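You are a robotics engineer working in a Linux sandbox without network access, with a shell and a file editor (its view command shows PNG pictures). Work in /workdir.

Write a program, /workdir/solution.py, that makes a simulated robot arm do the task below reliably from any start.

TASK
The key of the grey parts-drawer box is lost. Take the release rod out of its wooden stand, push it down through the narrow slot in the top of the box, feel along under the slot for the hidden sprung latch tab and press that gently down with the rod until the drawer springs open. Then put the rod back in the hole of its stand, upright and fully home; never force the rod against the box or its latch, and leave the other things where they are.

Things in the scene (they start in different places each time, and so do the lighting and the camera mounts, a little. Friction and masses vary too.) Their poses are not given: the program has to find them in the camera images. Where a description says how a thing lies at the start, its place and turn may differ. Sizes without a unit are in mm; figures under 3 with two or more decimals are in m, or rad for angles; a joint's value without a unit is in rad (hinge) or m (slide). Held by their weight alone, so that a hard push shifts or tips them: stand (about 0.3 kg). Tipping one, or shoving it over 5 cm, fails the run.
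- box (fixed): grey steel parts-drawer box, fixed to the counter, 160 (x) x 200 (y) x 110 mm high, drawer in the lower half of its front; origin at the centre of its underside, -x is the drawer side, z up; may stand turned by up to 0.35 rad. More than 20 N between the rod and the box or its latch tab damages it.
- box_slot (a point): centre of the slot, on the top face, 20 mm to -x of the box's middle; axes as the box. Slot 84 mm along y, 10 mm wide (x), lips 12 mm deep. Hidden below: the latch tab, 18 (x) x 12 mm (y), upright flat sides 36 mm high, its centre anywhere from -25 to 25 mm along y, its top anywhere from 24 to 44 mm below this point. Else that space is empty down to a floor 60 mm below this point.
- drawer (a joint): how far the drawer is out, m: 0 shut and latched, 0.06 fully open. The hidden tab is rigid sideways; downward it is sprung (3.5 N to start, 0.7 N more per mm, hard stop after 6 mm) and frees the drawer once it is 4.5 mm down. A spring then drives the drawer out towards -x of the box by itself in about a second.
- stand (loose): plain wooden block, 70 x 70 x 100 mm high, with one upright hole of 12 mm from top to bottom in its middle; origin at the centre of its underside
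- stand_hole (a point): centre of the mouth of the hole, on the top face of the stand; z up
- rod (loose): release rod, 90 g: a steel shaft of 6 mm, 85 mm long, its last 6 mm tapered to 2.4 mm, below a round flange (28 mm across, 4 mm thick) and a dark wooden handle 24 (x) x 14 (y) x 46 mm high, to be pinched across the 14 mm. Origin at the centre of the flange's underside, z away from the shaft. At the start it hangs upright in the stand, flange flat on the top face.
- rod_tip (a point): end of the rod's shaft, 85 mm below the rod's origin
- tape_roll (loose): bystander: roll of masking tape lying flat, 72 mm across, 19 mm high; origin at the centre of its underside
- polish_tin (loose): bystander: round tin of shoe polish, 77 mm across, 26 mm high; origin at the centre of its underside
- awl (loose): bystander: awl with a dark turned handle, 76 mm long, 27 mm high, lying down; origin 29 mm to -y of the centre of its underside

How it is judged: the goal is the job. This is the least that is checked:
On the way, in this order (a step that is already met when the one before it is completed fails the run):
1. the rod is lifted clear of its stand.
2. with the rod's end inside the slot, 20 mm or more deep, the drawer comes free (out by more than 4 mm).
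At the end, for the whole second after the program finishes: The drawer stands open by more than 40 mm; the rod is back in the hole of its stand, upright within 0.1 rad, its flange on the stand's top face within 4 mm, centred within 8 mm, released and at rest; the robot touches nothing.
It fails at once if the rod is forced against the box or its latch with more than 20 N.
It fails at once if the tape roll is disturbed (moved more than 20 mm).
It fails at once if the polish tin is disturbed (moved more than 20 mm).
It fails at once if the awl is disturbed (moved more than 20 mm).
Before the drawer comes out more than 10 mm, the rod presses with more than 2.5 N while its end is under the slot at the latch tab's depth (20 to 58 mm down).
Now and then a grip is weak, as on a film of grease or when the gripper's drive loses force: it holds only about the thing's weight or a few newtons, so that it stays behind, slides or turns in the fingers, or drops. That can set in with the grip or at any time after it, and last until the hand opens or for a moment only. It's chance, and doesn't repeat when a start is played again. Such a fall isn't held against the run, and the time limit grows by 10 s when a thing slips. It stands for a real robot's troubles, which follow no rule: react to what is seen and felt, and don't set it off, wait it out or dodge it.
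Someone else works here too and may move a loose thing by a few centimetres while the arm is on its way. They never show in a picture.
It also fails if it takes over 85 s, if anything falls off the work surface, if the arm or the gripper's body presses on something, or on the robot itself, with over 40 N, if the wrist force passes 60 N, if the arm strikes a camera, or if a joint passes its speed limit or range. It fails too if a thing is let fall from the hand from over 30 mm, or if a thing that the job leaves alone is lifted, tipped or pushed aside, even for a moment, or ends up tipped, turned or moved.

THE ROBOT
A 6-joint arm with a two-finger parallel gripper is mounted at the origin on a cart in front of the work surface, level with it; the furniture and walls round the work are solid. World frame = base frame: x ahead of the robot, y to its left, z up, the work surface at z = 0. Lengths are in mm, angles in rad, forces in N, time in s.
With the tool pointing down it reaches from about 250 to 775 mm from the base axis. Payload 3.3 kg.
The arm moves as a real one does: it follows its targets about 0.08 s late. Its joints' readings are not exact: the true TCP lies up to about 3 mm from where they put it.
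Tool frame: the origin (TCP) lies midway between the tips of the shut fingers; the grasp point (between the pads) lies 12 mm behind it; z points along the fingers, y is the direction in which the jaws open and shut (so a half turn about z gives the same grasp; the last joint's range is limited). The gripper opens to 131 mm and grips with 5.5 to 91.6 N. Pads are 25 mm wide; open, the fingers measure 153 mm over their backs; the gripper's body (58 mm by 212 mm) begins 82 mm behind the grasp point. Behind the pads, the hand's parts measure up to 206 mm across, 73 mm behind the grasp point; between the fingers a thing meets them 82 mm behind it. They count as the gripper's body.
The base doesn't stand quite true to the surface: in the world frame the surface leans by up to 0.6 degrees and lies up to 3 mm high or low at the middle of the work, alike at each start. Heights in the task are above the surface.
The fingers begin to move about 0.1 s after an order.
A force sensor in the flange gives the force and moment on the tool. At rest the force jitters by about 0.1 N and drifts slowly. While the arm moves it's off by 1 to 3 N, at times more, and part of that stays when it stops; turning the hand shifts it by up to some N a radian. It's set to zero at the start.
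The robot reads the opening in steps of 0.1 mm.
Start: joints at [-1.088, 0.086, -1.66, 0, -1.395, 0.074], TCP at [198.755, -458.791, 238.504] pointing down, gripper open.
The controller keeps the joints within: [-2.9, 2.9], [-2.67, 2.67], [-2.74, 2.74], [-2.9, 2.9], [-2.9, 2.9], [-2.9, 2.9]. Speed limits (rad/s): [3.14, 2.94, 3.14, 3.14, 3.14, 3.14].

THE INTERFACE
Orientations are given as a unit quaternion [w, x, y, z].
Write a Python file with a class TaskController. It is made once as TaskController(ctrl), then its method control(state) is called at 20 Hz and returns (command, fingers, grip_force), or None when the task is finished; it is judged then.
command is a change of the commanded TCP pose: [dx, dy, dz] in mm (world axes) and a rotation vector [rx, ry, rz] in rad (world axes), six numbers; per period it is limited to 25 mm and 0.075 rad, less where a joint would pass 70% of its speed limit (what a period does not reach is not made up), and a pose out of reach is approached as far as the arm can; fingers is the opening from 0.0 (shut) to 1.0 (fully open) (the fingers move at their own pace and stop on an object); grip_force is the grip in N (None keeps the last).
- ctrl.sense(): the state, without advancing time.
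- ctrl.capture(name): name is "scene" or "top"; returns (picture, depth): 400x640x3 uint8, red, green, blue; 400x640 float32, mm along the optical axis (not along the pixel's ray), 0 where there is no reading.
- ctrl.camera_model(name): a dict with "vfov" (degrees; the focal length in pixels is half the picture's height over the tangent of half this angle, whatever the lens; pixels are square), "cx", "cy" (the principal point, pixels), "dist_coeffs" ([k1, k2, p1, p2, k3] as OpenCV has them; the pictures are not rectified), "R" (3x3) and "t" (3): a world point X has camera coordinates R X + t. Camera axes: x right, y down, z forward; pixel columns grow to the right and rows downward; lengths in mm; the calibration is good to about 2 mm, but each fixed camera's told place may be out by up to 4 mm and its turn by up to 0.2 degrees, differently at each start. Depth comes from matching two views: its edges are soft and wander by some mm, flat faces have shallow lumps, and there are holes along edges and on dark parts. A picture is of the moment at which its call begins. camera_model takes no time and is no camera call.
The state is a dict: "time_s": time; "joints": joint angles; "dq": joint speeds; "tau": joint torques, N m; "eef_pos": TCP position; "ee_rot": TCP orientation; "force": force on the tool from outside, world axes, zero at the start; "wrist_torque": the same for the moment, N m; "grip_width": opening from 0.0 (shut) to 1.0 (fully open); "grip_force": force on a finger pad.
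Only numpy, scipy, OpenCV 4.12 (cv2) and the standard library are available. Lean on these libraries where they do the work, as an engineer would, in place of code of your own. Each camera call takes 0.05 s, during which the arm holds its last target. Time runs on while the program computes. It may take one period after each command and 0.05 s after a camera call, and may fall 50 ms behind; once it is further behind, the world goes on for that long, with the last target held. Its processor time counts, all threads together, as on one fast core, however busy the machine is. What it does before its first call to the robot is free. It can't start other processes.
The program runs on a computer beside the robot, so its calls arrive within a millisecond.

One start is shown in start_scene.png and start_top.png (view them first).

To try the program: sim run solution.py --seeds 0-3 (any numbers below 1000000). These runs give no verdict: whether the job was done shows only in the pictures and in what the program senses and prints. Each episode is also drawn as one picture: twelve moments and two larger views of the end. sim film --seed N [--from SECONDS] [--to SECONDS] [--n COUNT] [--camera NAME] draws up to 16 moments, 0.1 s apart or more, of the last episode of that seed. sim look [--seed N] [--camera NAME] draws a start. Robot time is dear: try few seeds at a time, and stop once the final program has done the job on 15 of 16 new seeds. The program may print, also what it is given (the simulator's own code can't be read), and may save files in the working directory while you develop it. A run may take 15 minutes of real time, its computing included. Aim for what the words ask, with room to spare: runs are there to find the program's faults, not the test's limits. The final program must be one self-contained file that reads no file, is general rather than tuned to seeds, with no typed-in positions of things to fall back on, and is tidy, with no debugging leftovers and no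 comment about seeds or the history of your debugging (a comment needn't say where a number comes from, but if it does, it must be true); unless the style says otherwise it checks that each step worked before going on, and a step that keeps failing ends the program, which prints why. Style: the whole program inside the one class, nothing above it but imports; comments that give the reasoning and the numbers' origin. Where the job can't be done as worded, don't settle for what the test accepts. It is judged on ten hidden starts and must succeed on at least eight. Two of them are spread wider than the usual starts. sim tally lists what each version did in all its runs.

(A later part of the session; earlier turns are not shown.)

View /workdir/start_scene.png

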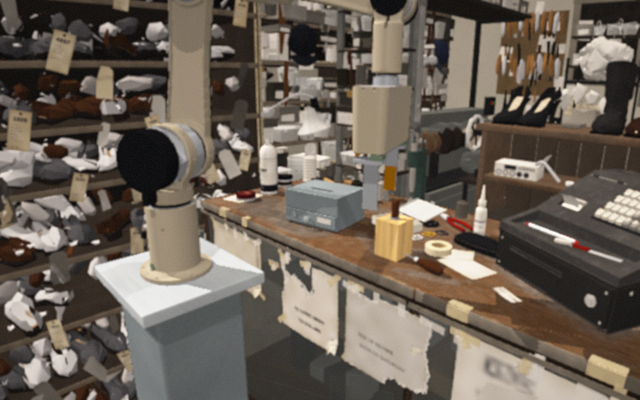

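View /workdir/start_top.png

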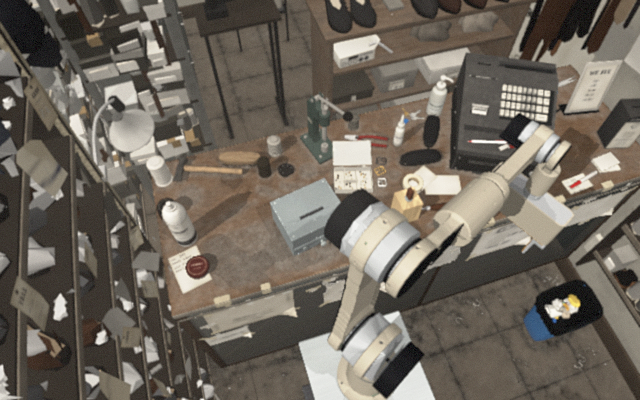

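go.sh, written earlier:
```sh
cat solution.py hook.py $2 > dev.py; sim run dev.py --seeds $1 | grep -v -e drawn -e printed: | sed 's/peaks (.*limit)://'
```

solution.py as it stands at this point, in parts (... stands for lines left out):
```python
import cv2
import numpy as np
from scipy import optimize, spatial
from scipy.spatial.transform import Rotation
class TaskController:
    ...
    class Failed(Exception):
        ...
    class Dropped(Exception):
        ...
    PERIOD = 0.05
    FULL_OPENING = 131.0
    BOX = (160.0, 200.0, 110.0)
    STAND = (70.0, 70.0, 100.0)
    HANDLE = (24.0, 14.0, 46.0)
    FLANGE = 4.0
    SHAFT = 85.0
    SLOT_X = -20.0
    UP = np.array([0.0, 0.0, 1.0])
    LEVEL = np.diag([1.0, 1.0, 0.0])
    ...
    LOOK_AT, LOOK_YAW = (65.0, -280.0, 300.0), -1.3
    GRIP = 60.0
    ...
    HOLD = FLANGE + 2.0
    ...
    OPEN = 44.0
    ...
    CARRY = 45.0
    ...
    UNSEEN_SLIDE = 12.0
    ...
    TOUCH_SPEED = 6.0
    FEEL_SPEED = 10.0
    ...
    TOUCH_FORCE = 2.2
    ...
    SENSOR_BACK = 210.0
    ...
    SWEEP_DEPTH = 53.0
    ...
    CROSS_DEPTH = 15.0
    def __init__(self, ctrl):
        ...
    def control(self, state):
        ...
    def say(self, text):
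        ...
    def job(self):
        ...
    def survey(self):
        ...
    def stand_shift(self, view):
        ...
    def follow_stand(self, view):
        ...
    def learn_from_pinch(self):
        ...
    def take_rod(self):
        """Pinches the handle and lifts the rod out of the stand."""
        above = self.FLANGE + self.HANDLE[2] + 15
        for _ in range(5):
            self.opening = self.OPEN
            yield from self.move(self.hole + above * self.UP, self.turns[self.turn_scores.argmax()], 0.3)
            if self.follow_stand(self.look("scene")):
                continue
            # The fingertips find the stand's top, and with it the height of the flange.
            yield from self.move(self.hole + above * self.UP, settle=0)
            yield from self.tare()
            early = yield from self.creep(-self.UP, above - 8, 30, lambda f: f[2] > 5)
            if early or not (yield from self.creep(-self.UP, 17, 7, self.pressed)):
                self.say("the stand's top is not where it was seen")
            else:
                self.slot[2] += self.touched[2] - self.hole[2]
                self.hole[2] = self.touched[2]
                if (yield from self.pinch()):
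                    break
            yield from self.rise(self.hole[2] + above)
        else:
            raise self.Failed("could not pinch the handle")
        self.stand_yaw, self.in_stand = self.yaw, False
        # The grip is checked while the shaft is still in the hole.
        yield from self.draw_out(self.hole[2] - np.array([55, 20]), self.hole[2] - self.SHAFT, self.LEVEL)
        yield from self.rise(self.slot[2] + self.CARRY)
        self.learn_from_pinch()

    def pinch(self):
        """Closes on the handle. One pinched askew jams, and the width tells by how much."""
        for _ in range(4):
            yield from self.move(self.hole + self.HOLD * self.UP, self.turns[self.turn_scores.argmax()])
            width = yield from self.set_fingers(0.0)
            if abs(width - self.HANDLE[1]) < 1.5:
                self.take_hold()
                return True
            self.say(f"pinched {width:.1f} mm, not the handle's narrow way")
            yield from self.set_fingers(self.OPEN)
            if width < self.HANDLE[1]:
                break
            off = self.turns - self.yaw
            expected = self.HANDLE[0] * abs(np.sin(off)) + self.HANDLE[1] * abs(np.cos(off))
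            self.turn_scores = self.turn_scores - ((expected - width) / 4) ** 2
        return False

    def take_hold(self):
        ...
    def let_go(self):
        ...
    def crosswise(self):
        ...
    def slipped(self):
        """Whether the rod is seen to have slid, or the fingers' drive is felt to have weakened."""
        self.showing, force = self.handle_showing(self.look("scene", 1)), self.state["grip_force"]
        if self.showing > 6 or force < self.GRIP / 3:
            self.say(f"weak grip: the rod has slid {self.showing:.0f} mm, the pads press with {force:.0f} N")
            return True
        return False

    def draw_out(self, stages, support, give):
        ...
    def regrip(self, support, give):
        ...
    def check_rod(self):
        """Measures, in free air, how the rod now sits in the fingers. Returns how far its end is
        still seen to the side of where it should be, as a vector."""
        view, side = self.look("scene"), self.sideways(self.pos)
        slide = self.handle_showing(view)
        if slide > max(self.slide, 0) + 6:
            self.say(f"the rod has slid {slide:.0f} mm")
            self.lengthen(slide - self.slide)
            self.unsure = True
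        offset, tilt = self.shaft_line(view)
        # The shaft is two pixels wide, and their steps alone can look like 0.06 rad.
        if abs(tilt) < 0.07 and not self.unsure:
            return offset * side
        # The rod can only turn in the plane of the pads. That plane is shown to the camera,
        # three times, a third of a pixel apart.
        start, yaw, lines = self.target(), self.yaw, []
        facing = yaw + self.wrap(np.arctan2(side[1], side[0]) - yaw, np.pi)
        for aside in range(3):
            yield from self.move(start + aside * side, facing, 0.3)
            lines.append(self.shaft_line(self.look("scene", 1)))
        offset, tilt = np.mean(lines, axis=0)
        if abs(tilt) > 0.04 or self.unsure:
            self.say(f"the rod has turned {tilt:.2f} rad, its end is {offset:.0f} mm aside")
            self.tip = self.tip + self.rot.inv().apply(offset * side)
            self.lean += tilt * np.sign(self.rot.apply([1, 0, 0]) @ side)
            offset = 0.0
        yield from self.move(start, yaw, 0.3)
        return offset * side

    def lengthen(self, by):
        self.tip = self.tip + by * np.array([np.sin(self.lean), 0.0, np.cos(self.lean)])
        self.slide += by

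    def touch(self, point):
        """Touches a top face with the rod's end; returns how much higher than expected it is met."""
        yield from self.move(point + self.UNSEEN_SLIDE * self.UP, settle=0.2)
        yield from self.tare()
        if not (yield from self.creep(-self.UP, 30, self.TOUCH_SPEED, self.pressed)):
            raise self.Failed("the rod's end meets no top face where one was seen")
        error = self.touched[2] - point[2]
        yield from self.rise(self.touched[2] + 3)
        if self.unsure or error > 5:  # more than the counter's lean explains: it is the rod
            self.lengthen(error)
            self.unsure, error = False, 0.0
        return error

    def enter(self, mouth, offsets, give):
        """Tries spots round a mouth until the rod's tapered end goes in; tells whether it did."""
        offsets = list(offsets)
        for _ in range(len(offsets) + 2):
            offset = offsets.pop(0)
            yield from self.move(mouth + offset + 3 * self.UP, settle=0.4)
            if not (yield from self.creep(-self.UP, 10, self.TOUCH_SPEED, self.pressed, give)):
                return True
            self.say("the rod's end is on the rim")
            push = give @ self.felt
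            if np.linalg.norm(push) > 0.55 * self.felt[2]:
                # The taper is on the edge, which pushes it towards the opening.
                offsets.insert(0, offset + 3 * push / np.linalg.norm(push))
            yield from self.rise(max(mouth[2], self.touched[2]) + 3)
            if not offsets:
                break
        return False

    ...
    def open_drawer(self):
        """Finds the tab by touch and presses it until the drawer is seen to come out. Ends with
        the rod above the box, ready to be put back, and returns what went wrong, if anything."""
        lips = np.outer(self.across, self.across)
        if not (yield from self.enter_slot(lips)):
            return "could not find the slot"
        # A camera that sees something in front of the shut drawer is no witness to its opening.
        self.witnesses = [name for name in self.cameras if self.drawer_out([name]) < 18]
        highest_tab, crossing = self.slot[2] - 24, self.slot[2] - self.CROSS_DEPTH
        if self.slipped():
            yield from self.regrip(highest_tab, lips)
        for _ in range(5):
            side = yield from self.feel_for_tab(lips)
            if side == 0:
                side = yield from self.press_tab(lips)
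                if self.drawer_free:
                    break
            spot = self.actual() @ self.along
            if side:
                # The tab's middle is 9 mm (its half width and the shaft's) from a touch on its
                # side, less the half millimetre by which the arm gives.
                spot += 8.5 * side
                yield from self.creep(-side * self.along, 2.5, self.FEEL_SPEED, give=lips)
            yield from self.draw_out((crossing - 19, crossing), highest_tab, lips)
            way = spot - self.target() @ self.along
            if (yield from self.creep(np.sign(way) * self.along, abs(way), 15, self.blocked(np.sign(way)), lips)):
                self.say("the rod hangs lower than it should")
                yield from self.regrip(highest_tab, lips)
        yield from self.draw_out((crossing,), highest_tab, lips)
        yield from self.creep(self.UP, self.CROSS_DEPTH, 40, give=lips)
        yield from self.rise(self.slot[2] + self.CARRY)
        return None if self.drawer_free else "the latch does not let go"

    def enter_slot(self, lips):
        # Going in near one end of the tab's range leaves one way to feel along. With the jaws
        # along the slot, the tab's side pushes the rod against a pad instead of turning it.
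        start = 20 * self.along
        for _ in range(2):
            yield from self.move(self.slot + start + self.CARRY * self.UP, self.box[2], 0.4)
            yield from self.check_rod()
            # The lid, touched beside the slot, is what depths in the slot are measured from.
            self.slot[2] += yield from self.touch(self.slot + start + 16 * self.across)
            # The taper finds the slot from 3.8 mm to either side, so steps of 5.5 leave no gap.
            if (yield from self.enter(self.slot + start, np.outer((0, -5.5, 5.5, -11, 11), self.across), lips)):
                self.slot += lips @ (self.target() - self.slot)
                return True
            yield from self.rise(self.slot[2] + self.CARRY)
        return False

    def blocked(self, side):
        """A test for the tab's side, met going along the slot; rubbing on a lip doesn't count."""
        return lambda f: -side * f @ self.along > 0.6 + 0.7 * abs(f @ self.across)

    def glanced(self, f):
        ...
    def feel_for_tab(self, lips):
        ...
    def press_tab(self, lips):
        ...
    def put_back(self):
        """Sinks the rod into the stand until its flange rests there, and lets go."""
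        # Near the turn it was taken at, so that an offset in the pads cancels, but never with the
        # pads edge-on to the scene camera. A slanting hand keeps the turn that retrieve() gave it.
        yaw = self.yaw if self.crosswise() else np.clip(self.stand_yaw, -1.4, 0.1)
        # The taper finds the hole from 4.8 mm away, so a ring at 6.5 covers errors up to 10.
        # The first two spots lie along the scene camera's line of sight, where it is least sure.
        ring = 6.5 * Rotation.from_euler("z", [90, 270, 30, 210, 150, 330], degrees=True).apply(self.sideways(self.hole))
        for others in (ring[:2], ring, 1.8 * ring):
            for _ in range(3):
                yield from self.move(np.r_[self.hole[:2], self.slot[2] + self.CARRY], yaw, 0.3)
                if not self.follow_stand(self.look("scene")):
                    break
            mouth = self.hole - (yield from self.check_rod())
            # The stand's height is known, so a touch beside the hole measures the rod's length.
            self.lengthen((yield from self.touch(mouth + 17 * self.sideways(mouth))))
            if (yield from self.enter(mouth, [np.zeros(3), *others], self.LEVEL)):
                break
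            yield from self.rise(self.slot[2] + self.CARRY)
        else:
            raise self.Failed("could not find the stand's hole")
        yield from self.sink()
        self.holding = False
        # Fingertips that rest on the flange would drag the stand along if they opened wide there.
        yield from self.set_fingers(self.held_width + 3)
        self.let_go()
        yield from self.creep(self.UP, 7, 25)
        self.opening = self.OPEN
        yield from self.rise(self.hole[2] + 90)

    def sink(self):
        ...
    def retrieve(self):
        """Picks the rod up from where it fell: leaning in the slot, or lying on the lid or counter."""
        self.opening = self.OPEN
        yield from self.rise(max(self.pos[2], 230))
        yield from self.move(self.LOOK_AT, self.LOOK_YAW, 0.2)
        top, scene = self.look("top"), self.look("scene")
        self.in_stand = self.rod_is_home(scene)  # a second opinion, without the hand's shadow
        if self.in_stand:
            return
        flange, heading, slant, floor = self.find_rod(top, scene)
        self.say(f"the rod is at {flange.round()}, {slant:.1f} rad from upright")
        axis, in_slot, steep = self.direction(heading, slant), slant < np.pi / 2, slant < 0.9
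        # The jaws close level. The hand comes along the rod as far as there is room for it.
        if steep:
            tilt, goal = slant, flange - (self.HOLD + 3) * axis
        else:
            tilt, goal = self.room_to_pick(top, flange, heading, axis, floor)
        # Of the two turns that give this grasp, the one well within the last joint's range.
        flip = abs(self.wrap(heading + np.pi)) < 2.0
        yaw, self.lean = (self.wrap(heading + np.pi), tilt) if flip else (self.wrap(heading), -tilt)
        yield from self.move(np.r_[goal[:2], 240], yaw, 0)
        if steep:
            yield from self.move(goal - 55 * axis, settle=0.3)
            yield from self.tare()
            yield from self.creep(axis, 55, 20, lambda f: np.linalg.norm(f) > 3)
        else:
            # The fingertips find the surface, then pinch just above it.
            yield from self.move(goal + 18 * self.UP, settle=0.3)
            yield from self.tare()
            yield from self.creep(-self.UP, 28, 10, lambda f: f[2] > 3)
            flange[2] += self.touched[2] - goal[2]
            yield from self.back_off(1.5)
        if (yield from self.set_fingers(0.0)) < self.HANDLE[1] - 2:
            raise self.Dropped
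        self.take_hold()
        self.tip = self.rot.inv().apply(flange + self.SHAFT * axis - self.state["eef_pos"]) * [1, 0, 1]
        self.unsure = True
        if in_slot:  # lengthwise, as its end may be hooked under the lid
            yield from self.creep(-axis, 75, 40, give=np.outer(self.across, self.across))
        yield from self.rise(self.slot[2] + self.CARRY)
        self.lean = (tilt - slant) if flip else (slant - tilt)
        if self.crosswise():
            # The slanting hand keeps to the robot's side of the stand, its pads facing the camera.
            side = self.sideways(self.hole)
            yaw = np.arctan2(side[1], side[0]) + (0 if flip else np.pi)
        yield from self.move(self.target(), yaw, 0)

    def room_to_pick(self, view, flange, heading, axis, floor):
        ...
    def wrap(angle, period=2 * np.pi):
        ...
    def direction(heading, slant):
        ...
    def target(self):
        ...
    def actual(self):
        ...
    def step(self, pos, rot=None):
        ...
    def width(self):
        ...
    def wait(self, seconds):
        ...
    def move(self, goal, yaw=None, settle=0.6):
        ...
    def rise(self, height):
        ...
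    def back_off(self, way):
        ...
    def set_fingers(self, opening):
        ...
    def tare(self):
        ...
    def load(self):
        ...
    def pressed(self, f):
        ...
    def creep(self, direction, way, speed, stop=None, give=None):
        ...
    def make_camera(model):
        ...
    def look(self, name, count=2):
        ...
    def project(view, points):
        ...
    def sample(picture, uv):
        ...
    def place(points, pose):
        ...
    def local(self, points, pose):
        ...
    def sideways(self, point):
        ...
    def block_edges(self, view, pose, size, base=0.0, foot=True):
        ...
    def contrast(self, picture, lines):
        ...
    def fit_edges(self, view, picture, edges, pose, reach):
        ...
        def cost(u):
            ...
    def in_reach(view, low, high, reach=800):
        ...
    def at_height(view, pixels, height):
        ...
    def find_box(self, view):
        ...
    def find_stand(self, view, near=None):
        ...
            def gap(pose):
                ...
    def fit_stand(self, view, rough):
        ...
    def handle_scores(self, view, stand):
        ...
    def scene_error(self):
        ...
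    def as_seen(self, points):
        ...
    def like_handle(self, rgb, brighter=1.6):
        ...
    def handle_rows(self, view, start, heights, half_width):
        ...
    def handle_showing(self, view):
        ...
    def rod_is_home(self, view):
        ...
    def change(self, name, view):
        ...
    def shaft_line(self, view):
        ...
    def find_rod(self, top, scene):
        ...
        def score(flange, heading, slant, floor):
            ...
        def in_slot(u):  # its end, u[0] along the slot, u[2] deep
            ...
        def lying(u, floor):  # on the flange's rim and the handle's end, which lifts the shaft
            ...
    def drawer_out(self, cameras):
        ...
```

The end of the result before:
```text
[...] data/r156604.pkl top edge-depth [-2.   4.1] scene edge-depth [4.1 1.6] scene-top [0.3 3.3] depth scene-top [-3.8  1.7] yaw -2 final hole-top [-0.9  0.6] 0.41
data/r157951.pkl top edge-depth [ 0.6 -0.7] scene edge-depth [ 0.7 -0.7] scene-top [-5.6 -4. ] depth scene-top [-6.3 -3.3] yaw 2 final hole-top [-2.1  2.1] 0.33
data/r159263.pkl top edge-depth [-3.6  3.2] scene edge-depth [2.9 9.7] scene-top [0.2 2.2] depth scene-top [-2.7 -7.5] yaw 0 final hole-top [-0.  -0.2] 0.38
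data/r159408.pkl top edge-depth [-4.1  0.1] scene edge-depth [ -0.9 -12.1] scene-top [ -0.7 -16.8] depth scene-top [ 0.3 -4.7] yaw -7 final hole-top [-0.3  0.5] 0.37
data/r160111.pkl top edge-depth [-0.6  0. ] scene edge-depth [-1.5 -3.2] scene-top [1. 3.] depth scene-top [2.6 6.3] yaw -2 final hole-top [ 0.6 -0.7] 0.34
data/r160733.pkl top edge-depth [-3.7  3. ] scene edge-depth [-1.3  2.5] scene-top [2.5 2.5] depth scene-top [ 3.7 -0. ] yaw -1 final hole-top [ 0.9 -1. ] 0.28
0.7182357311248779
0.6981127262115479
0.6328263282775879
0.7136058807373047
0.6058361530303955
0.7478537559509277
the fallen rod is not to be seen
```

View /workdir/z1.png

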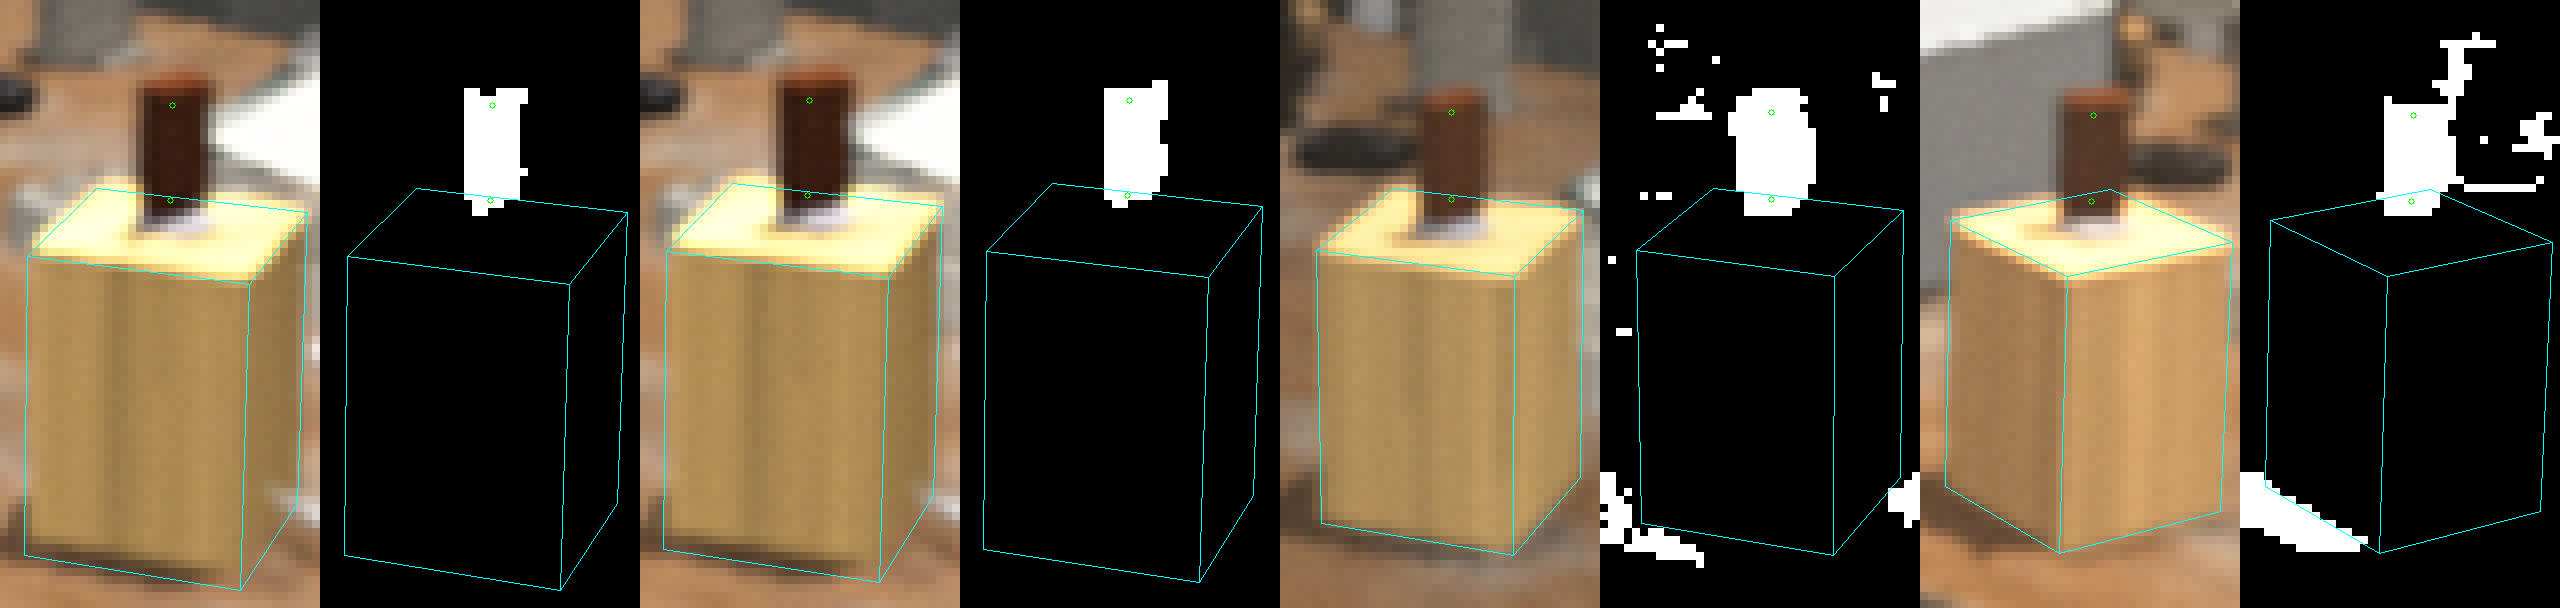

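```bash
cd /workdir; rm data/v*.pkl; sh go.sh 24,28,31-37
```

```text
seed 24: ran (50.51 s, 1.06 s of it while the program computed)
   {'wrist_N': 8.1, 'joint_speed': 0.31}
      1.7 s  slot at [461.  34. 110.], stand's hole at [ 442. -303.  100.]
     12.6 s  the pinch has nudged the stand by 7 mm
     25.8 s  met the tab's side 15 mm along
     30.9 s  met the tab 33 mm down
     33.0 s  the drawer is free, at 6.8 N
     48.9 s  done: the drawer is open and the rod is home
    log 153408
seed 28: ran (52.93 s, 0.88 s of it while the program computed)
   {'wrist_N': 8.02, 'joint_speed': 0.31}
      1.6 s  slot at [535.  89. 110.], stand's hole at [ 483. -236.  100.]
     12.6 s  the pinch has nudged the stand by 4 mm
     27.9 s  met the tab's side -14 mm along
     33.4 s  met the tab 38 mm down
     35.5 s  the drawer is free, at 7.0 N
     51.4 s  done: the drawer is open and the rod is home
    log 149122
seed 31: ran (50.95 s, 1.4 s of it while the program computed)
   {'wrist_N': 9.56, 'joint_speed': 0.34}
      1.8 s  slot at [561.  83. 110.], stand's hole at [ 440. -199.  100.]
     13.0 s  the pinch has nudged the stand by 5 mm
     25.1 s  met the tab 48 mm down
     31.1 s  met the tab 43 mm down
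     33.2 s  the drawer is free, at 7.3 N
     49.4 s  done: the drawer is open and the rod is home
    log 147808
seed 32: ran (51.46 s, 2.36 s of it while the program computed)
   {'wrist_N': 8.11, 'joint_speed': 0.52}
      3.1 s  slot at [500. 150. 110.], stand's hole at [ 496. -156.  100.]
     28.0 s  met the tab's side 11 mm along
     32.3 s  met the tab 25 mm down
     34.4 s  the drawer is free, at 7.3 N
     50.0 s  done: the drawer is open and the rod is home
    log 155940
seed 33: ran (50.64 s, 0.69 s of it while the program computed)
   {'wrist_N': 8.66, 'joint_speed': 0.35}
      1.3 s  slot at [500. 130. 110.], stand's hole at [ 463. -189.  100.]
     25.5 s  met the tab's side 12 mm along
     31.0 s  met the tab 37 mm down
     33.1 s  the drawer is free, at 7.0 N
     49.0 s  done: the drawer is open and the rod is home
    log 144802
seed 34: ran (49.6 s, 1.0 s of it while the program computed)
   {'wrist_N': 8.73, 'joint_speed': 0.35}
      1.7 s  slot at [478. 192. 110.], stand's hole at [ 478. -128.  100.]
     25.5 s  met the tab's side 9 mm along
     30.1 s  met the tab 28 mm down
     32.2 s  the drawer is free, at 7.3 N
     48.0 s  done: the drawer is open and the rod is home
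    log 152233
seed 35: ran (55.81 s, 0.36 s of it while the program computed)
   {'wrist_N': 8.78, 'joint_speed': 0.3}
      1.3 s  slot at [505.   4. 110.], stand's hole at [ 450. -253.  100.]
     27.4 s  met the tab's side -11 mm along
     33.6 s  met the tab 44 mm down
     37.5 s  the drawer is free, at 7.1 N
     54.2 s  done: the drawer is open and the rod is home
    log 146180
seed 36: ran (50.21 s, 1.26 s of it while the program computed)
   {'wrist_N': 8.83, 'joint_speed': 0.4}
      1.9 s  slot at [522. 164. 110.], stand's hole at [484. -95. 100.]
     25.8 s  met the tab's side 19 mm along
     30.9 s  met the tab 34 mm down
     33.0 s  the drawer is free, at 6.9 N
     48.6 s  done: the drawer is open and the rod is home
    log 146599
seed 37: ran (51.49 s, 0.79 s of it while the program computed)
   {'wrist_N': 8.02, 'joint_speed': 0.34}
      1.7 s  slot at [534. 201. 110.], stand's hole at [ 499. -171.  100.]
     12.7 s  the pinch has nudged the stand by 3 mm
     26.6 s  met the tab's side 1 mm along
     31.9 s  met the tab 35 mm down
     34.0 s  the drawer is free, at 7.0 N
     50.0 s  done: the drawer is open and the rod is home
    log 153641
9 run
```

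```bash
cd /workdir; python3 - <<'E'
s=open('solution.py').read()
def R(a,b):
    global s
    assert s.count(a)==1,(a,s.count(a))
    s=s.replace(a,b)
def cut(a,b,new):
    global s
    i=s.index(a); j=s.index(b,i) if b else len(s)
    s=s[:i]+new+s[j:]
cut("    def touch(","    def enter(",'''    def touch(self, point):
        """Touches a top face with the rod's end and backs off. Returns how much higher than
        expected the face was met, or None if it wasn't."""
        yield from self.move(point + self.UNSEEN_SLIDE * self.UP, settle=0.2)
        yield from self.tare()
        # In a weak grip the rod rides up to the flange before the touch is felt.
        if not (yield from self.creep(-self.UP, 28 + max(self.slide, 0), self.TOUCH_SPEED, self.pressed)):
            self.say("the rod's end meets no face where one was seen")
            return None
        error = self.touched[2] - point[2]
        yield from self.rise(self.touched[2] + 3)
        return error

''')
cut("            # The lid, touched beside","        return False\n\n    def blocked",'''            # The lid, touched beside the slot, is what depths in the slot are measured from.
            error = yield from self.touch(self.slot + start + 16 * self.across)
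            if error is not None:
                if self.unsure or abs(error) > 5:  # more than the counter's lean explains
                    self.lengthen(error)
                else:
                    self.slot[2] += error
                # The taper finds the slot from 3.8 mm to either side: steps of 5.5 leave no gap.
                offsets = np.outer((0, -5.5, 5.5, -11, 11), self.across)
                if (yield from self.enter(self.slot + start, offsets, lips)):
                    self.slot += lips @ (self.target() - self.slot)
                    return True
            yield from self.rise(self.slot[2] + self.CARRY)
''')
cut("            # The stand's height is known","            yield from self.rise(self.slot[2] + self.CARRY)\n        else:",'''            # The stand's height is known, so a touch beside the hole measures the rod's length.
            error = yield from self.touch(mouth + 17 * self.sideways(mouth))
            if error is not None and not self.follow_stand(self.look("scene")):
                self.lengthen(error)
                if (yield from self.enter(mouth, [np.zeros(3), *others], self.LEVEL)):
                    break
''')
R("for others in (ring[:2], ring, 1.8 * ring):","for others in (ring[:2], ring, ring, 1.8 * ring):")
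R("""        self.slide += by
""","""        self.slide += by
        self.unsure = False
""")
R("if slide > max(self.slide, 0) + 6:","if abs(slide - self.slide) > 6 and not self.crosswise():")
R("""        self.unsure = True
        if in_slot:""","""        self.slide = (flange - self.state["eef_pos"]) @ axis - self.HOLD
        self.unsure = True
        if in_slot:""")
open('solution.py','w').write(s)
E
cat solution.py; awk 'length>110' solution.py | wc -l
```

```text
import cv2
import numpy as np
from scipy import optimize, spatial
from scipy.spatial.transform import Rotation


class TaskController:
    """Opens the latched drawer with the release rod and puts the rod back.

    The cameras (about 3 mm a pixel) place things to a few millimetres; touch does the rest.
    The job is one generator, job(), which yields a command per period. Lengths are in mm.
    """

    class Failed(Exception):
        """A step keeps failing; the text says why."""

    class Dropped(Exception):
        """The rod has left the fingers."""

    # From the task's description.
    PERIOD = 0.05
    FULL_OPENING = 131.0
    BOX = (160.0, 200.0, 110.0)
    STAND = (70.0, 70.0, 100.0)
    HANDLE = (24.0, 14.0, 46.0)
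    FLANGE = 4.0
    SHAFT = 85.0
    SLOT_X = -20.0

    UP = np.array([0.0, 0.0, 1.0])
    LEVEL = np.diag([1.0, 1.0, 0.0])

    # With the hand drawn in beside the base, the arm hides the counter from neither camera.
    LOOK_AT, LOOK_YAW = (65.0, -280.0, 300.0), -1.3
    GRIP = 60.0
    # The fingertips hold 2 mm above the flange: the rod has little room to turn or ride up.
    HOLD = FLANGE + 2.0
    # Opened this far, the fingers clear the flange and their tips land on the stand's top.
    OPEN = 44.0
    # Carried this high over the box, the rod clears it however far it has slid in the fingers.
    CARRY = 45.0
    # The camera can miss a slide of up to 10 mm, so every approach slows down this far ahead.
    UNSEEN_SLIDE = 12.0
    # A rigid touch peaks at about 1.3 N per mm/s (measured): 6 mm/s stays far below 20 N.
    TOUCH_SPEED = 6.0
    FEEL_SPEED = 10.0
    # Above the force reading's wander in slow moves (up to 1 N), below the tab's 3.5 N.
    TOUCH_FORCE = 2.2
    # From the force sensor to the TCP, as the ratio of moment to force in touches shows it.
    SENSOR_BACK = 210.0
    # The full shaft meets even the lowest tab (44 + 6 of taper), well off the floor (60).
    SWEEP_DEPTH = 53.0
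    # Still guided by the lips (12), yet above the highest tab (24).
    CROSS_DEPTH = 15.0

    def __init__(self, ctrl):
        self.ctrl = ctrl
        self.cameras = {n: self.make_camera(ctrl.camera_model(n)) for n in ("top", "scene")}
        self.state = ctrl.sense()
        self.pos = np.array(self.state["eef_pos"], float)  # commanded pose
        self.rot = Rotation.from_quat(self.state["ee_rot"], scalar_first=True)
        self.yaw, self.pitch = self.rot.as_euler("xyz")[2], 0.0
        self.opening = self.FULL_OPENING
        self.holding, self.in_stand, self.drawer_free = False, True, False
        self.held_width = self.HANDLE[1]
        self.tip = np.zeros(3)  # the point that is steered, in the tool frame: TCP or rod's end
        self.lean = 0.0  # angle from the fingers to the held rod, about the jaws' axis
        self.zero = np.zeros(6)  # force and moment read in free air
        self.steps = self.job()

    def control(self, state):
        self.state = state
        try:
            command = next(self.steps)
        except StopIteration:
            return None
        except self.Failed as why:
            self.say(f"stopped: {why}")
            return None
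        return command, self.opening / self.FULL_OPENING, self.GRIP

    def say(self, text):
        print(f"{self.state['time_s']:5.1f} s  {text}")

    # ------------------------------------------------------------------ the job

    def job(self):
        yield from self.survey()
        trouble = None
        for _ in range(6):
            try:
                if not self.in_stand:
                    yield from self.retrieve()
                # A rod picked up lying down sits crosswise in the fingers: it goes back first.
                if not self.drawer_free and not self.crosswise():
                    if self.in_stand:
                        yield from self.take_rod()
                    trouble = yield from self.open_drawer()
                if self.holding:
                    yield from self.put_back()
            except self.Dropped:
                self.say("the rod has left the fingers")
                self.let_go()
                yield from self.rise(max(self.pos[2], self.hole[2] + 90))
                yield from self.wait(0.4)
            view = self.look("scene")
            self.follow_stand(view)
            self.in_stand = self.rod_is_home(view)
            if trouble:
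                raise self.Failed(trouble)
            if self.in_stand and self.drawer_free:
                if self.drawer_out(self.witnesses) < 50:
                    raise self.Failed("the drawer is free but has not run out")
                self.say("done: the drawer is open and the rod is home")
                return
        raise self.Failed("the rod keeps getting away")

    def survey(self):
        """Finds the box, the stand and the handle's turn."""
        first = self.look("scene")
        yield from self.move(self.LOOK_AT, self.LOOK_YAW, 0.2)
        top, scene = self.look("top"), self.look("scene")
        # The hand is in a different place in the two scene pictures: together they lack it.
        self.before = dict(top=[top["rgb"]], scene=[first["rgb"], scene["rgb"]])
        box, stand = self.find_box(top), self.fit_stand(top, self.find_stand(top))
        # The stand as the scene camera has it, by depth and by edges, for following it later.
        self.stand_rough = self.find_stand(scene, stand[:2])
        self.stand_seen = self.fit_stand(scene, self.stand_rough)
        # The two cameras' errors are independent, so they are averaged in the direction that both
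        # measure well. The box gets the same correction: the way from stand to slot is then one
        # camera's measure, in which that camera's error cancels.
        side = self.sideways(stand)
        self.top_error = side * ((stand - self.stand_seen) @ side) / 2
        self.box = box - self.top_error
        self.hole = np.r_[stand[:2], self.STAND[2]] - self.top_error
        self.across = np.array([np.cos(box[2]), np.sin(box[2]), 0.0])
        self.along = np.cross(self.UP, self.across)
        self.slot = np.r_[self.box[:2], self.BOX[2]] + self.SLOT_X * self.across
        self.turns = np.radians(np.arange(-90.0, 90.0, 2.5))
        self.turn_scores = self.handle_scores(top, stand) + self.handle_scores(scene, self.stand_seen)
        middle = self.hole + np.outer(np.linspace(15, 40, 9), self.UP)
        self.handle_colour = np.median(self.sample(scene["rgb"], self.as_seen(middle)), axis=0)
        self.say(f"slot at {self.slot.round()}, stand's hole at {self.hole.round()}")

    def stand_shift(self, view):
        """How the stand has shifted and turned since the scene camera last saw it. In such a
        difference the camera's own error cancels."""
        shift = self.find_stand(view, self.stand_rough[:2]) - self.stand_rough
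        shift[2] = self.wrap(shift[2], np.pi / 2)
        # Along the line of sight depth is the measure, as the hand's shadow misleads the edges.
        # Across it the edges are finer.
        guess, side = self.stand_seen + shift, self.sideways(self.hole)
        edges = self.block_edges(view, guess, self.STAND)
        pose, _ = self.fit_edges(view, view["rgb"], edges, guess, (2, 2, 0.04))
        shift += side * np.clip((pose - guess) @ side, -5, 5)
        self.stand_rough, self.stand_seen = self.stand_rough + shift, self.stand_seen + shift
        return shift[:2], shift[2]

    def follow_stand(self, view):
        """Keeps the hole's place up to date, and tells whether the stand has clearly moved."""
        shift, turn = self.stand_shift(view)
        self.hole[:2] += shift
        self.turns = self.turns + turn
        moved = np.linalg.norm(shift) > 5
        if moved:
            self.say(f"the stand has moved by {shift.round()}")
        return moved

    def learn_from_pinch(self):
        """A pinch that is off centre by more than the rod's 3 mm of play nudges the stand. That
        nudge measures the cameras' error along the jaws, which holds for the box as well."""
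        shift, _ = self.stand_shift(self.look("scene"))
        jaws = self.rot.apply([0, 1, 0])[:2]
        nudge = shift @ jaws
        self.hole[:2] += shift
        if 2 < abs(nudge) < 12:  # less is noise, more is not the fingers' doing
            self.say(f"the pinch has nudged the stand by {abs(nudge):.0f} mm")
            error = np.r_[(nudge + 2 * np.sign(nudge)) * jaws, 0]
            self.hole, self.slot, self.box = self.hole - error, self.slot - error, self.box - error
            self.top_error = self.top_error + error

    # ------------------------------------------------------------------ taking and holding the rod

    def take_rod(self):
        """Pinches the handle and lifts the rod out of the stand."""
        above = self.FLANGE + self.HANDLE[2] + 15
        for _ in range(5):
            self.opening = self.OPEN
            yield from self.move(self.hole + above * self.UP, self.turns[self.turn_scores.argmax()], 0.3)
            if self.follow_stand(self.look("scene")):
                continue
            # The fingertips find the stand's top, and with it the height of the flange.
            yield from self.move(self.hole + above * self.UP, settle=0)
            yield from self.tare()
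            early = yield from self.creep(-self.UP, above - 8, 30, lambda f: f[2] > 5)
            if early or not (yield from self.creep(-self.UP, 17, 7, self.pressed)):
                self.say("the stand's top is not where it was seen")
            else:
                self.slot[2] += self.touched[2] - self.hole[2]
                self.hole[2] = self.touched[2]
                if (yield from self.pinch()):
                    break
            yield from self.rise(self.hole[2] + above)
        else:
            raise self.Failed("could not pinch the handle")
        self.stand_yaw, self.in_stand = self.yaw, False
        # The grip is checked while the shaft is still in the hole.
        yield from self.draw_out(self.hole[2] - np.array([55, 20]), self.hole[2] - self.SHAFT, self.LEVEL)
        yield from self.rise(self.slot[2] + self.CARRY)
        self.learn_from_pinch()

    def pinch(self):
        """Closes on the handle. One pinched askew jams, and the width tells by how much."""
        for _ in range(4):
            yield from self.move(self.hole + self.HOLD * self.UP, self.turns[self.turn_scores.argmax()])
            width = yield from self.set_fingers(0.0)
            if abs(width - self.HANDLE[1]) < 1.5:
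                self.take_hold()
                return True
            self.say(f"pinched {width:.1f} mm, not the handle's narrow way")
            yield from self.set_fingers(self.OPEN)
            if width < self.HANDLE[1]:
                break
            off = self.turns - self.yaw
            expected = self.HANDLE[0] * abs(np.sin(off)) + self.HANDLE[1] * abs(np.cos(off))
            self.turn_scores = self.turn_scores - ((expected - width) / 4) ** 2
        return False

    def take_hold(self):
        self.holding, self.held_width = True, self.width()
        self.tip, self.lean = self.rot.inv().apply(-(self.SHAFT + self.HOLD) * self.UP), self.pitch
        self.slide = 0.0  # how much further out than that the rod hangs
        self.unsure = False  # whether its length below the fingers has only been seen, not felt

    def let_go(self):
        """Notes the handle's turn for the next pinch, and goes back to steering the TCP."""
        turn = self.yaw + (np.pi / 2 if self.held_width > 19 else 0)
        self.turn_scores = -abs(self.wrap(self.turns - turn, np.pi))
        self.holding, self.tip, self.lean = False, np.zeros(3), 0.0

    def crosswise(self):
        """Whether the rod sits too far askew in the fingers for the work in the slot."""
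        return abs(self.lean) > 0.4

    def slipped(self):
        """Whether the rod is seen to have slid, or the fingers' drive is felt to have weakened."""
        self.showing, force = self.handle_showing(self.look("scene", 1)), self.state["grip_force"]
        if self.showing > 6 or force < self.GRIP / 3:
            self.say(f"weak grip: the rod has slid {self.showing:.0f} mm, the pads press with {force:.0f} N")
            return True
        return False

    def draw_out(self, stages, support, give):
        """Raises the rod's end within its hole or slot to the given heights, looking at the grip
        at each. If that is weak, the rod is set down there and gripped afresh."""
        for _ in range(3):
            for height in stages:
                way = height - self.target()[2]
                if way > 1:
                    yield from self.creep(self.UP, way, 40, give=give)
                    if self.slipped():
                        break
            else:
                return
            yield from self.regrip(support, give)
        raise self.Failed("the rod keeps sliding in the fingers")

    def regrip(self, support, give):
        """Lowers the rod until it is supported (its end no higher than support), lets the
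        loosened fingers run down the handle to the flange, and pinches again."""
        free = self.target()[2] - support - max(self.showing - self.slide, 0) - self.UNSEEN_SLIDE
        # Turning back, the arm first sticks and then lurches, and the rod may be down already.
        for way, speed in ((free, 30) if free > 5 else (3.5, 3), (60, 8)):
            if (yield from self.creep(-self.UP, way, speed, self.pressed, give)):
                break
        self.holding = False
        yield from self.set_fingers(self.held_width + 3)
        yield from self.creep(-self.UP, self.handle_showing(self.look("scene", 1)) - 6, 25, self.pressed)
        if not (yield from self.creep(-self.UP, 25, 7, self.pressed)):
            raise self.Dropped
        yield from self.back_off(self.HOLD - self.FLANGE)
        if abs((yield from self.set_fingers(0.0)) - self.held_width) > 3:
            raise self.Dropped
        self.take_hold()
        self.say("gripped afresh")

    def check_rod(self):
        """Measures, in free air, how the rod now sits in the fingers. Returns how far its end is
        still seen to the side of where it should be, as a vector."""
        view, side = self.look("scene"), self.sideways(self.pos)
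        slide = self.handle_showing(view)
        if abs(slide - self.slide) > 6 and not self.crosswise():
            self.say(f"the rod has slid {slide:.0f} mm")
            self.lengthen(slide - self.slide)
            self.unsure = True
        offset, tilt = self.shaft_line(view)
        # The shaft is two pixels wide, and their steps alone can look like 0.06 rad.
        if abs(tilt) < 0.07 and not self.unsure:
            return offset * side
        # The rod can only turn in the plane of the pads. That plane is shown to the camera,
        # three times, a third of a pixel apart.
        start, yaw, lines = self.target(), self.yaw, []
        facing = yaw + self.wrap(np.arctan2(side[1], side[0]) - yaw, np.pi)
< truncated lines 304-735 >
...(view["eye"], pose)[:2] - middles)).sum(axis=1) > 0
        top, edges = base + size[2], []
        for i, (a, b) in enumerate(zip(corners, np.roll(corners, -1, axis=0))):
            edges.append([[*a, top], [*b, top]])
            if facing[i] and foot:
                edges.append([[*a, base], [*b, base]])
            if size[2] and (facing[i] or facing[i - 1]):
                edges.append([[*a, base], [*a, top]])
        return np.array(edges)

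    def contrast(self, picture, lines):
        """The mean change of colour across lines in a picture; the root tames glaring edges."""
        way = lines[:, 1] - lines[:, 0]
        length = np.linalg.norm(way, axis=1)
        normal = (way[:, ::-1] * [0.7, -0.7] / length[:, None])[:, None]
        uv = lines[:, :1] + np.linspace(0.1, 0.9, 16)[:, None] * way[:, None]
        change = np.linalg.norm(self.sample(picture, uv + normal) - self.sample(picture, uv - normal), axis=2)
        return np.sqrt(change + 5).mean(axis=1) @ length / length.sum()

    def fit_edges(self, view, picture, edges, pose, reach):
        """The pose near the given one that lays the edges on the most contrast, and that contrast."""
        def cost(u):
            return -self.contrast(picture, self.project(view, self.place(edges, pose + u * reach)))

        simplex = np.vstack([np.zeros(3), np.eye(3)]) - 0.25
        best = optimize.minimize(cost, np.zeros(3), method="Nelder-Mead",
                                 options=dict(initial_simplex=simplex, xatol=0.03, fatol=0.01))
        return pose + best.x * reach, -best.fun

    @staticmethod
    def in_reach(view, low, high, reach=800):
        """The pixels that show something in front of the robot between two heights."""
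        x, y, z = np.moveaxis(view["xyz"], 2, 0)
        return (x > 250) & (x * x + y * y < reach ** 2) & (z > low) & (z < high)

    @staticmethod
    def at_height(view, pixels, height):
        """Where the pixels' rays meet a level plane."""
        rays = view["rays"][pixels]
        return view["eye"] + rays * (height - view["eye"][2]) / rays[..., 2:]

    def find_box(self, view):
        """The flat patch at the lid's height whose outline is nearest the lid's, refined on the
        box's edges and, counted twice, the slot's."""
        height, found = view["xyz"][..., 2], []
        mask = self.in_reach(view, self.BOX[2] - 20, self.BOX[2] + 20)
        _, labels = cv2.connectedComponents(cv2.morphologyEx(mask.astype(np.uint8), cv2.MORPH_CLOSE, np.ones((3, 3))))
        for label in np.flatnonzero(np.bincount(labels[mask]) > 1000):  # the lid fills some 3000 pixels
            patch = mask & (labels == label)
            flat = self.at_height(view, patch & (abs(height - np.median(height[patch])) < 9), self.BOX[2])
            centre, (short, long), angle = cv2.minAreaRect(flat[:, :2].astype(np.float32))
            if short > long:
                short, long, angle = long, short, angle + 90
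            # Of the two ways round, the one with the drawer towards the robot.
            found.append((abs(short - self.BOX[0]) + abs(long - self.BOX[1]), *centre, np.radians((angle + 90) % 180 - 90)))
        if not found or min(found)[0] > 70:
            raise self.Failed("the box is not to be seen")
        pose = np.array(min(found)[1:])
        edges = self.block_edges(view, pose, self.BOX, foot=False)
        slot = self.block_edges(view, pose, (10, 84, 0), self.BOX[2], foot=False) + [self.SLOT_X, 0, 0]
        pose, _ = self.fit_edges(view, cv2.GaussianBlur(view["rgb"], (0, 0), 1.5), edges, pose, (4, 4, 0.03))
        return self.fit_edges(view, view["rgb"], np.vstack([edges, slot, slot]), pose, (2, 2, 0.02))[0]

    def find_stand(self, view, near=None):
        """The cluster of wood-yellow points that fits the stand's shape best."""
        hue, saturation, value = cv2.split(cv2.cvtColor(view["rgb"] / 255, cv2.COLOR_RGB2HSV))
        wood = (hue > 22) & (hue < 70) & (saturation > 0.15) & (value > 0.25)
        points = view["xyz"][wood & self.in_reach(view, 30, self.STAND[2] + 12)].astype(float)
        if near is not None:
            points = points[np.linalg.norm(points[:, :2] - near, axis=1) < 150]
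        found = []
        for _ in range(3):
            if len(points) < 100:
                break
            tree, seeds = spatial.cKDTree(points[:, :2]), points[::10, :2]
            centre = seeds[tree.query_ball_point(seeds, 45, return_length=True).argmax()]
            centre = points[tree.query_ball_point(centre, 55), :2].mean(axis=0)
            inside = np.linalg.norm(points[:, :2] - centre, axis=1) < 65
            cluster, points = points[inside][::inside.sum() // 300 + 1], points[~inside]
            if len(cluster) < 100 or cluster[:, 2].max() < 85:
                continue

            def gap(pose):
                out = abs(self.local(cluster, pose)) - np.multiply(self.STAND, (0.5, 0.5, 1))
                return np.linalg.norm(np.maximum(out, 0), axis=1) + np.minimum(out.max(axis=1), 0)

            away = centre - view["eye"][:2]  # only the near faces are seen
            centre = centre + 20 * away / np.linalg.norm(away)
            fit = min((optimize.least_squares(gap, [*centre, yaw], loss="soft_l1", f_scale=3,
                                              x_scale=(1, 1, 0.02), max_nfev=15)
                       for yaw in np.radians([0, 30, 60])), key=lambda fit: fit.cost)
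            found.append((inside.sum() * np.mean(abs(fit.fun) < 5) ** 3, *fit.x))
        if not found:
            raise self.Failed("the stand is not to be seen")
        return np.array(max(found)[1:])

    def fit_stand(self, view, rough):
        """The stand's pose from its edges. Seen at a slant, a camera's error in height puts
        that up to some centimetres along the line of sight from where depth has it."""
        soft, fits = cv2.GaussianBlur(view["rgb"], (0, 0), 1.2), []
        sight = np.r_[rough[:2] - view["eye"][:2], 0]
        sight /= view["eye"][2] - self.STAND[2]  # shift for each millimetre of error in height
        for turn in (-0.2, 0, 0.2):  # depth gives the turn only roughly
            edges = self.block_edges(view, rough + [0, 0, turn], self.STAND)
            pose = max((rough + error * sight + [0, 0, turn] for error in np.arange(-15, 15.1, 1.5)),
                       key=lambda pose: self.contrast(soft, self.project(view, self.place(edges, pose))))
            for picture, reach in ((soft, (5, 5, 0.1)), (view["rgb"], (2, 2, 0.04))):
                pose, score = self.fit_edges(view, picture, self.block_edges(view, pose, self.STAND), pose, reach)
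            fits.append((score, *pose))
        return np.array(max(fits)[1:])

    def handle_scores(self, view, stand):
        """For each of self.turns, how well the outline of a handle in the stand fits the picture."""
        # In linear light, blur doesn't make the dark handle look thinner than it is.
        picture, scores = 255 * (view["rgb"] / 255) ** 2.2, []
        shifts = np.mgrid[-1:2, -1:2].reshape(2, -1).T * 0.4
        for turn in self.turns:
            pose = (*stand[:2], turn)
            edges = self.block_edges(view, pose, self.HANDLE, self.STAND[2] + self.FLANGE)
            hull = cv2.convexHull(self.project(view, self.place(edges, pose)).reshape(-1, 2).astype(np.float32))[:, 0]
            lines = np.stack([hull, np.roll(hull, -1, axis=0)], axis=1)
            scores.append(max(self.contrast(picture, lines + shift) for shift in shifts))
        return np.array(scores)

    def scene_error(self):
        """From the arm's coordinates to the scene camera's: the stand is known in both."""
        return np.r_[self.stand_seen[:2], self.STAND[2]] - self.hole

    def as_seen(self, points):
        """The scene camera's pixels for points in the arm's coordinates."""
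        return self.project(self.cameras["scene"], points + self.scene_error())

    def like_handle(self, rgb, brighter=1.6):
        """Which colours are about as red as the handle's side, and not much brighter."""
        red, green = self.handle_colour[:2]
        return ((rgb[..., 0] - rgb[..., 1]) * red > 0.6 * (red - green) * rgb[..., 0]) & (rgb[..., 0] < brighter * red)

    def handle_rows(self, view, start, heights, half_width):
        """For each height above a point, whether the scene camera sees handle right across."""
        across = np.linspace(-half_width, half_width, 5)[:, None] * self.sideways(start)
        points = start + heights[:, None, None] * self.UP + across
        return self.like_handle(self.sample(view["rgb"], self.as_seen(points))).all(axis=1)

    def handle_showing(self, view):
        """How far the rod has slid, by the length of handle that shows below the fingertips.
        The grey flange and shaft end that run of colour, whatever is behind them."""
        if self.crosswise():
            return 0.0
        down = np.arange(6.0, 48.0)  # the near finger hides what is above
        fingertips = np.r_[self.actual()[:2], self.state["eef_pos"][2]]
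        run = np.cumsum(self.handle_rows(view, fingertips, -down, 4) - 0.5)
        return down[run.argmax()] - 2 if run.max() > 1 else 0.0

    def rod_is_home(self, view):
        """Whether the handle stands on the stand. The rod has 3 mm of play."""
        heights, side = np.arange(12.0, 40.0), self.sideways(self.hole)
        return any(self.handle_rows(view, self.hole + aside * side, heights, 2).mean() > 0.75
                   for aside in (-4, -2, 0, 2, 4))

    def change(self, name, view):
        """How much each pixel differs from the pictures of the survey, capped against glare."""
        return np.minimum(np.min([np.linalg.norm(view["rgb"] - old, axis=2) for old in self.before[name]], axis=0), 60)

    def shaft_line(self, view):
        """The held shaft as a thin line that the survey's pictures lack: the sideways offset of
        its end from where it should be, and its tilt, as the scene camera sees them."""
        ridge = cv2.filter2D(self.change("scene", view), -1, np.array([[-0.5, 0, 0, 1, 0, 0, -0.5]]))
        ridge = cv2.resize(cv2.GaussianBlur(ridge, (0, 0), 0.7), None, fx=2, fy=2, interpolation=cv2.INTER_CUBIC)
        end, heights = self.actual(), np.linspace(8, self.SHAFT - 10, 24)
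        axis = self.as_seen(end + heights[:, None] * self.UP)
        pixel = self.as_seen(end + self.sideways(end)) - self.as_seen(end)
        tops, tilts = (a.ravel() for a in np.meshgrid(np.arange(-14, 14.1, 0.5), np.arange(-0.35, 0.351, 0.01)))
        aside = tops[:, None] + tilts[:, None] * (self.SHAFT - heights)
        best = self.sample(ridge, 2 * (axis + aside[..., None] * pixel) + 0.5).mean(axis=1).argmax()
        return tops[best] + tilts[best] * self.SHAFT, tilts[best]

    def find_rod(self, top, scene):
        """The fallen rod, as a new handle-coloured patch with a new thin line leading from it.
        Returns its flange's place, its heading and slant, and the height of the face under it."""
        layers = []
        for name, view, error in (("top", top, self.top_error), ("scene", scene, self.scene_error())):
            change = self.change(name, view) / 60
            handle = cv2.GaussianBlur(np.minimum(3 * change, 1) * self.like_handle(view["rgb"], 2.6), (0, 0), 1.0)
            grey = view["rgb"][..., 2] > 0.8 * view["rgb"][..., 0]  # steel, not its shadow on the counter
            line = cv2.morphologyEx(change * grey, cv2.MORPH_TOPHAT, np.ones((7, 7)))
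            layers.append((view, handle, cv2.GaussianBlur(line, (0, 0), 0.8), error))
        along_rod = np.r_[np.linspace(-47, -7, 9), np.linspace(10, 80, 15)][:, None]

        def score(flange, heading, slant, floor):
            points, total = flange + along_rod * self.direction(heading, slant), 0.0
            for weight, (view, handle, line, error) in zip((1.0, 0.25), layers):  # from the side it may be hidden
                uv = self.project(view, points + error)
                total += weight * (self.sample(handle, uv[:9]).mean() + self.sample(line, uv[9:]).mean())
            return total

        def in_slot(u):  # its end, u[0] along the slot, u[2] deep
            heading, slant = self.box[2] + np.copysign(np.pi / 2, u[1]), min(abs(u[1]) / 50, 1.45)
            end = self.slot + u[0] * self.along - np.clip(u[2], 5, 60) * self.UP
            return end - self.SHAFT * self.direction(heading, slant), heading, slant, self.slot[2]

        def lying(u, floor):  # on the flange's rim and the handle's end, which lifts the shaft
            heading, slant = u[2] / 50, np.pi / 2 + 0.14
            return np.r_[u[:2], floor + 10] + 27 * self.direction(heading, slant), heading, slant, floor

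        families = [(in_slot, np.mgrid[-42:43:7, -70:71:7, 12:61:12].reshape(3, -1).T)]
        patches = layers[0][1] * self.in_reach(dict(xyz=self.at_height(top, ..., 0.0)), -1, 1)
        pixel = np.unravel_index(cv2.GaussianBlur(patches, (0, 0), 2).argmax(), patches.shape)
        for floor in (0.0, self.BOX[2]):
            handle = self.at_height(top, pixel, floor + 10)
            on_lid = (abs(self.local(handle, self.box)[:2]) < np.divide(self.BOX[:2], 2)).all()
            if on_lid == (floor > 0):
                starts = [(*handle[:2], 50 * heading) for heading in np.arange(0, 2 * np.pi, 0.05)]
                families.append((lambda u, floor=floor: lying(u, floor), np.array(starts)))
        fits = []
        for pose, starts in families:  # angles are scaled by 50 mm, so that all steps are alike
            start = max(starts, key=lambda u: score(*pose(u)))
            fit = optimize.minimize(lambda u: -score(*pose(u)), start, method="Nelder-Mead",
                                    options=dict(initial_simplex=start + 3 * np.eye(4, 3), xatol=0.1, fatol=0.001))
            # A shaft in the slot is partly hidden and scores less for that.
            fits.append((-fit.fun * (1.3 if pose is in_slot else 1), pose(fit.x)))
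        merit, pose = max(fits, key=lambda fit: fit[0])
        # A rod in full view of the top camera scores 1.5 to 2. Depth must agree on the height, or
        # it is something else on the same line of sight.
        u, v = self.project(top, pose[0][None] + self.top_error)[0].round().astype(int)
        heights = top["xyz"][v - 3:v + 4, u - 3:u + 4, 2]
        if merit < 1.0 or np.mean(abs(heights - pose[0][2]) < 30) < 0.4:
            raise self.Failed("the fallen rod is not to be seen")
        return pose

    def drawer_out(self, cameras):
        """How far the drawer's front stands out, from the camera that has the better view of it."""
        reach = [0.0]
        for name in cameras:
            view = self.look(name, 1)
            x, y, z = self.local(view["xyz"][self.in_reach(view, 22, 50)], self.box).T
            out = -x - self.BOX[0] / 2
            out = out[(out > -10) & (out < 75) & (abs(y) > 20) & (abs(y) < 70)]  # beside the knob
            if len(out) > 25:
                reach.append(np.percentile(out, 75))
        return max(reach)
15
```

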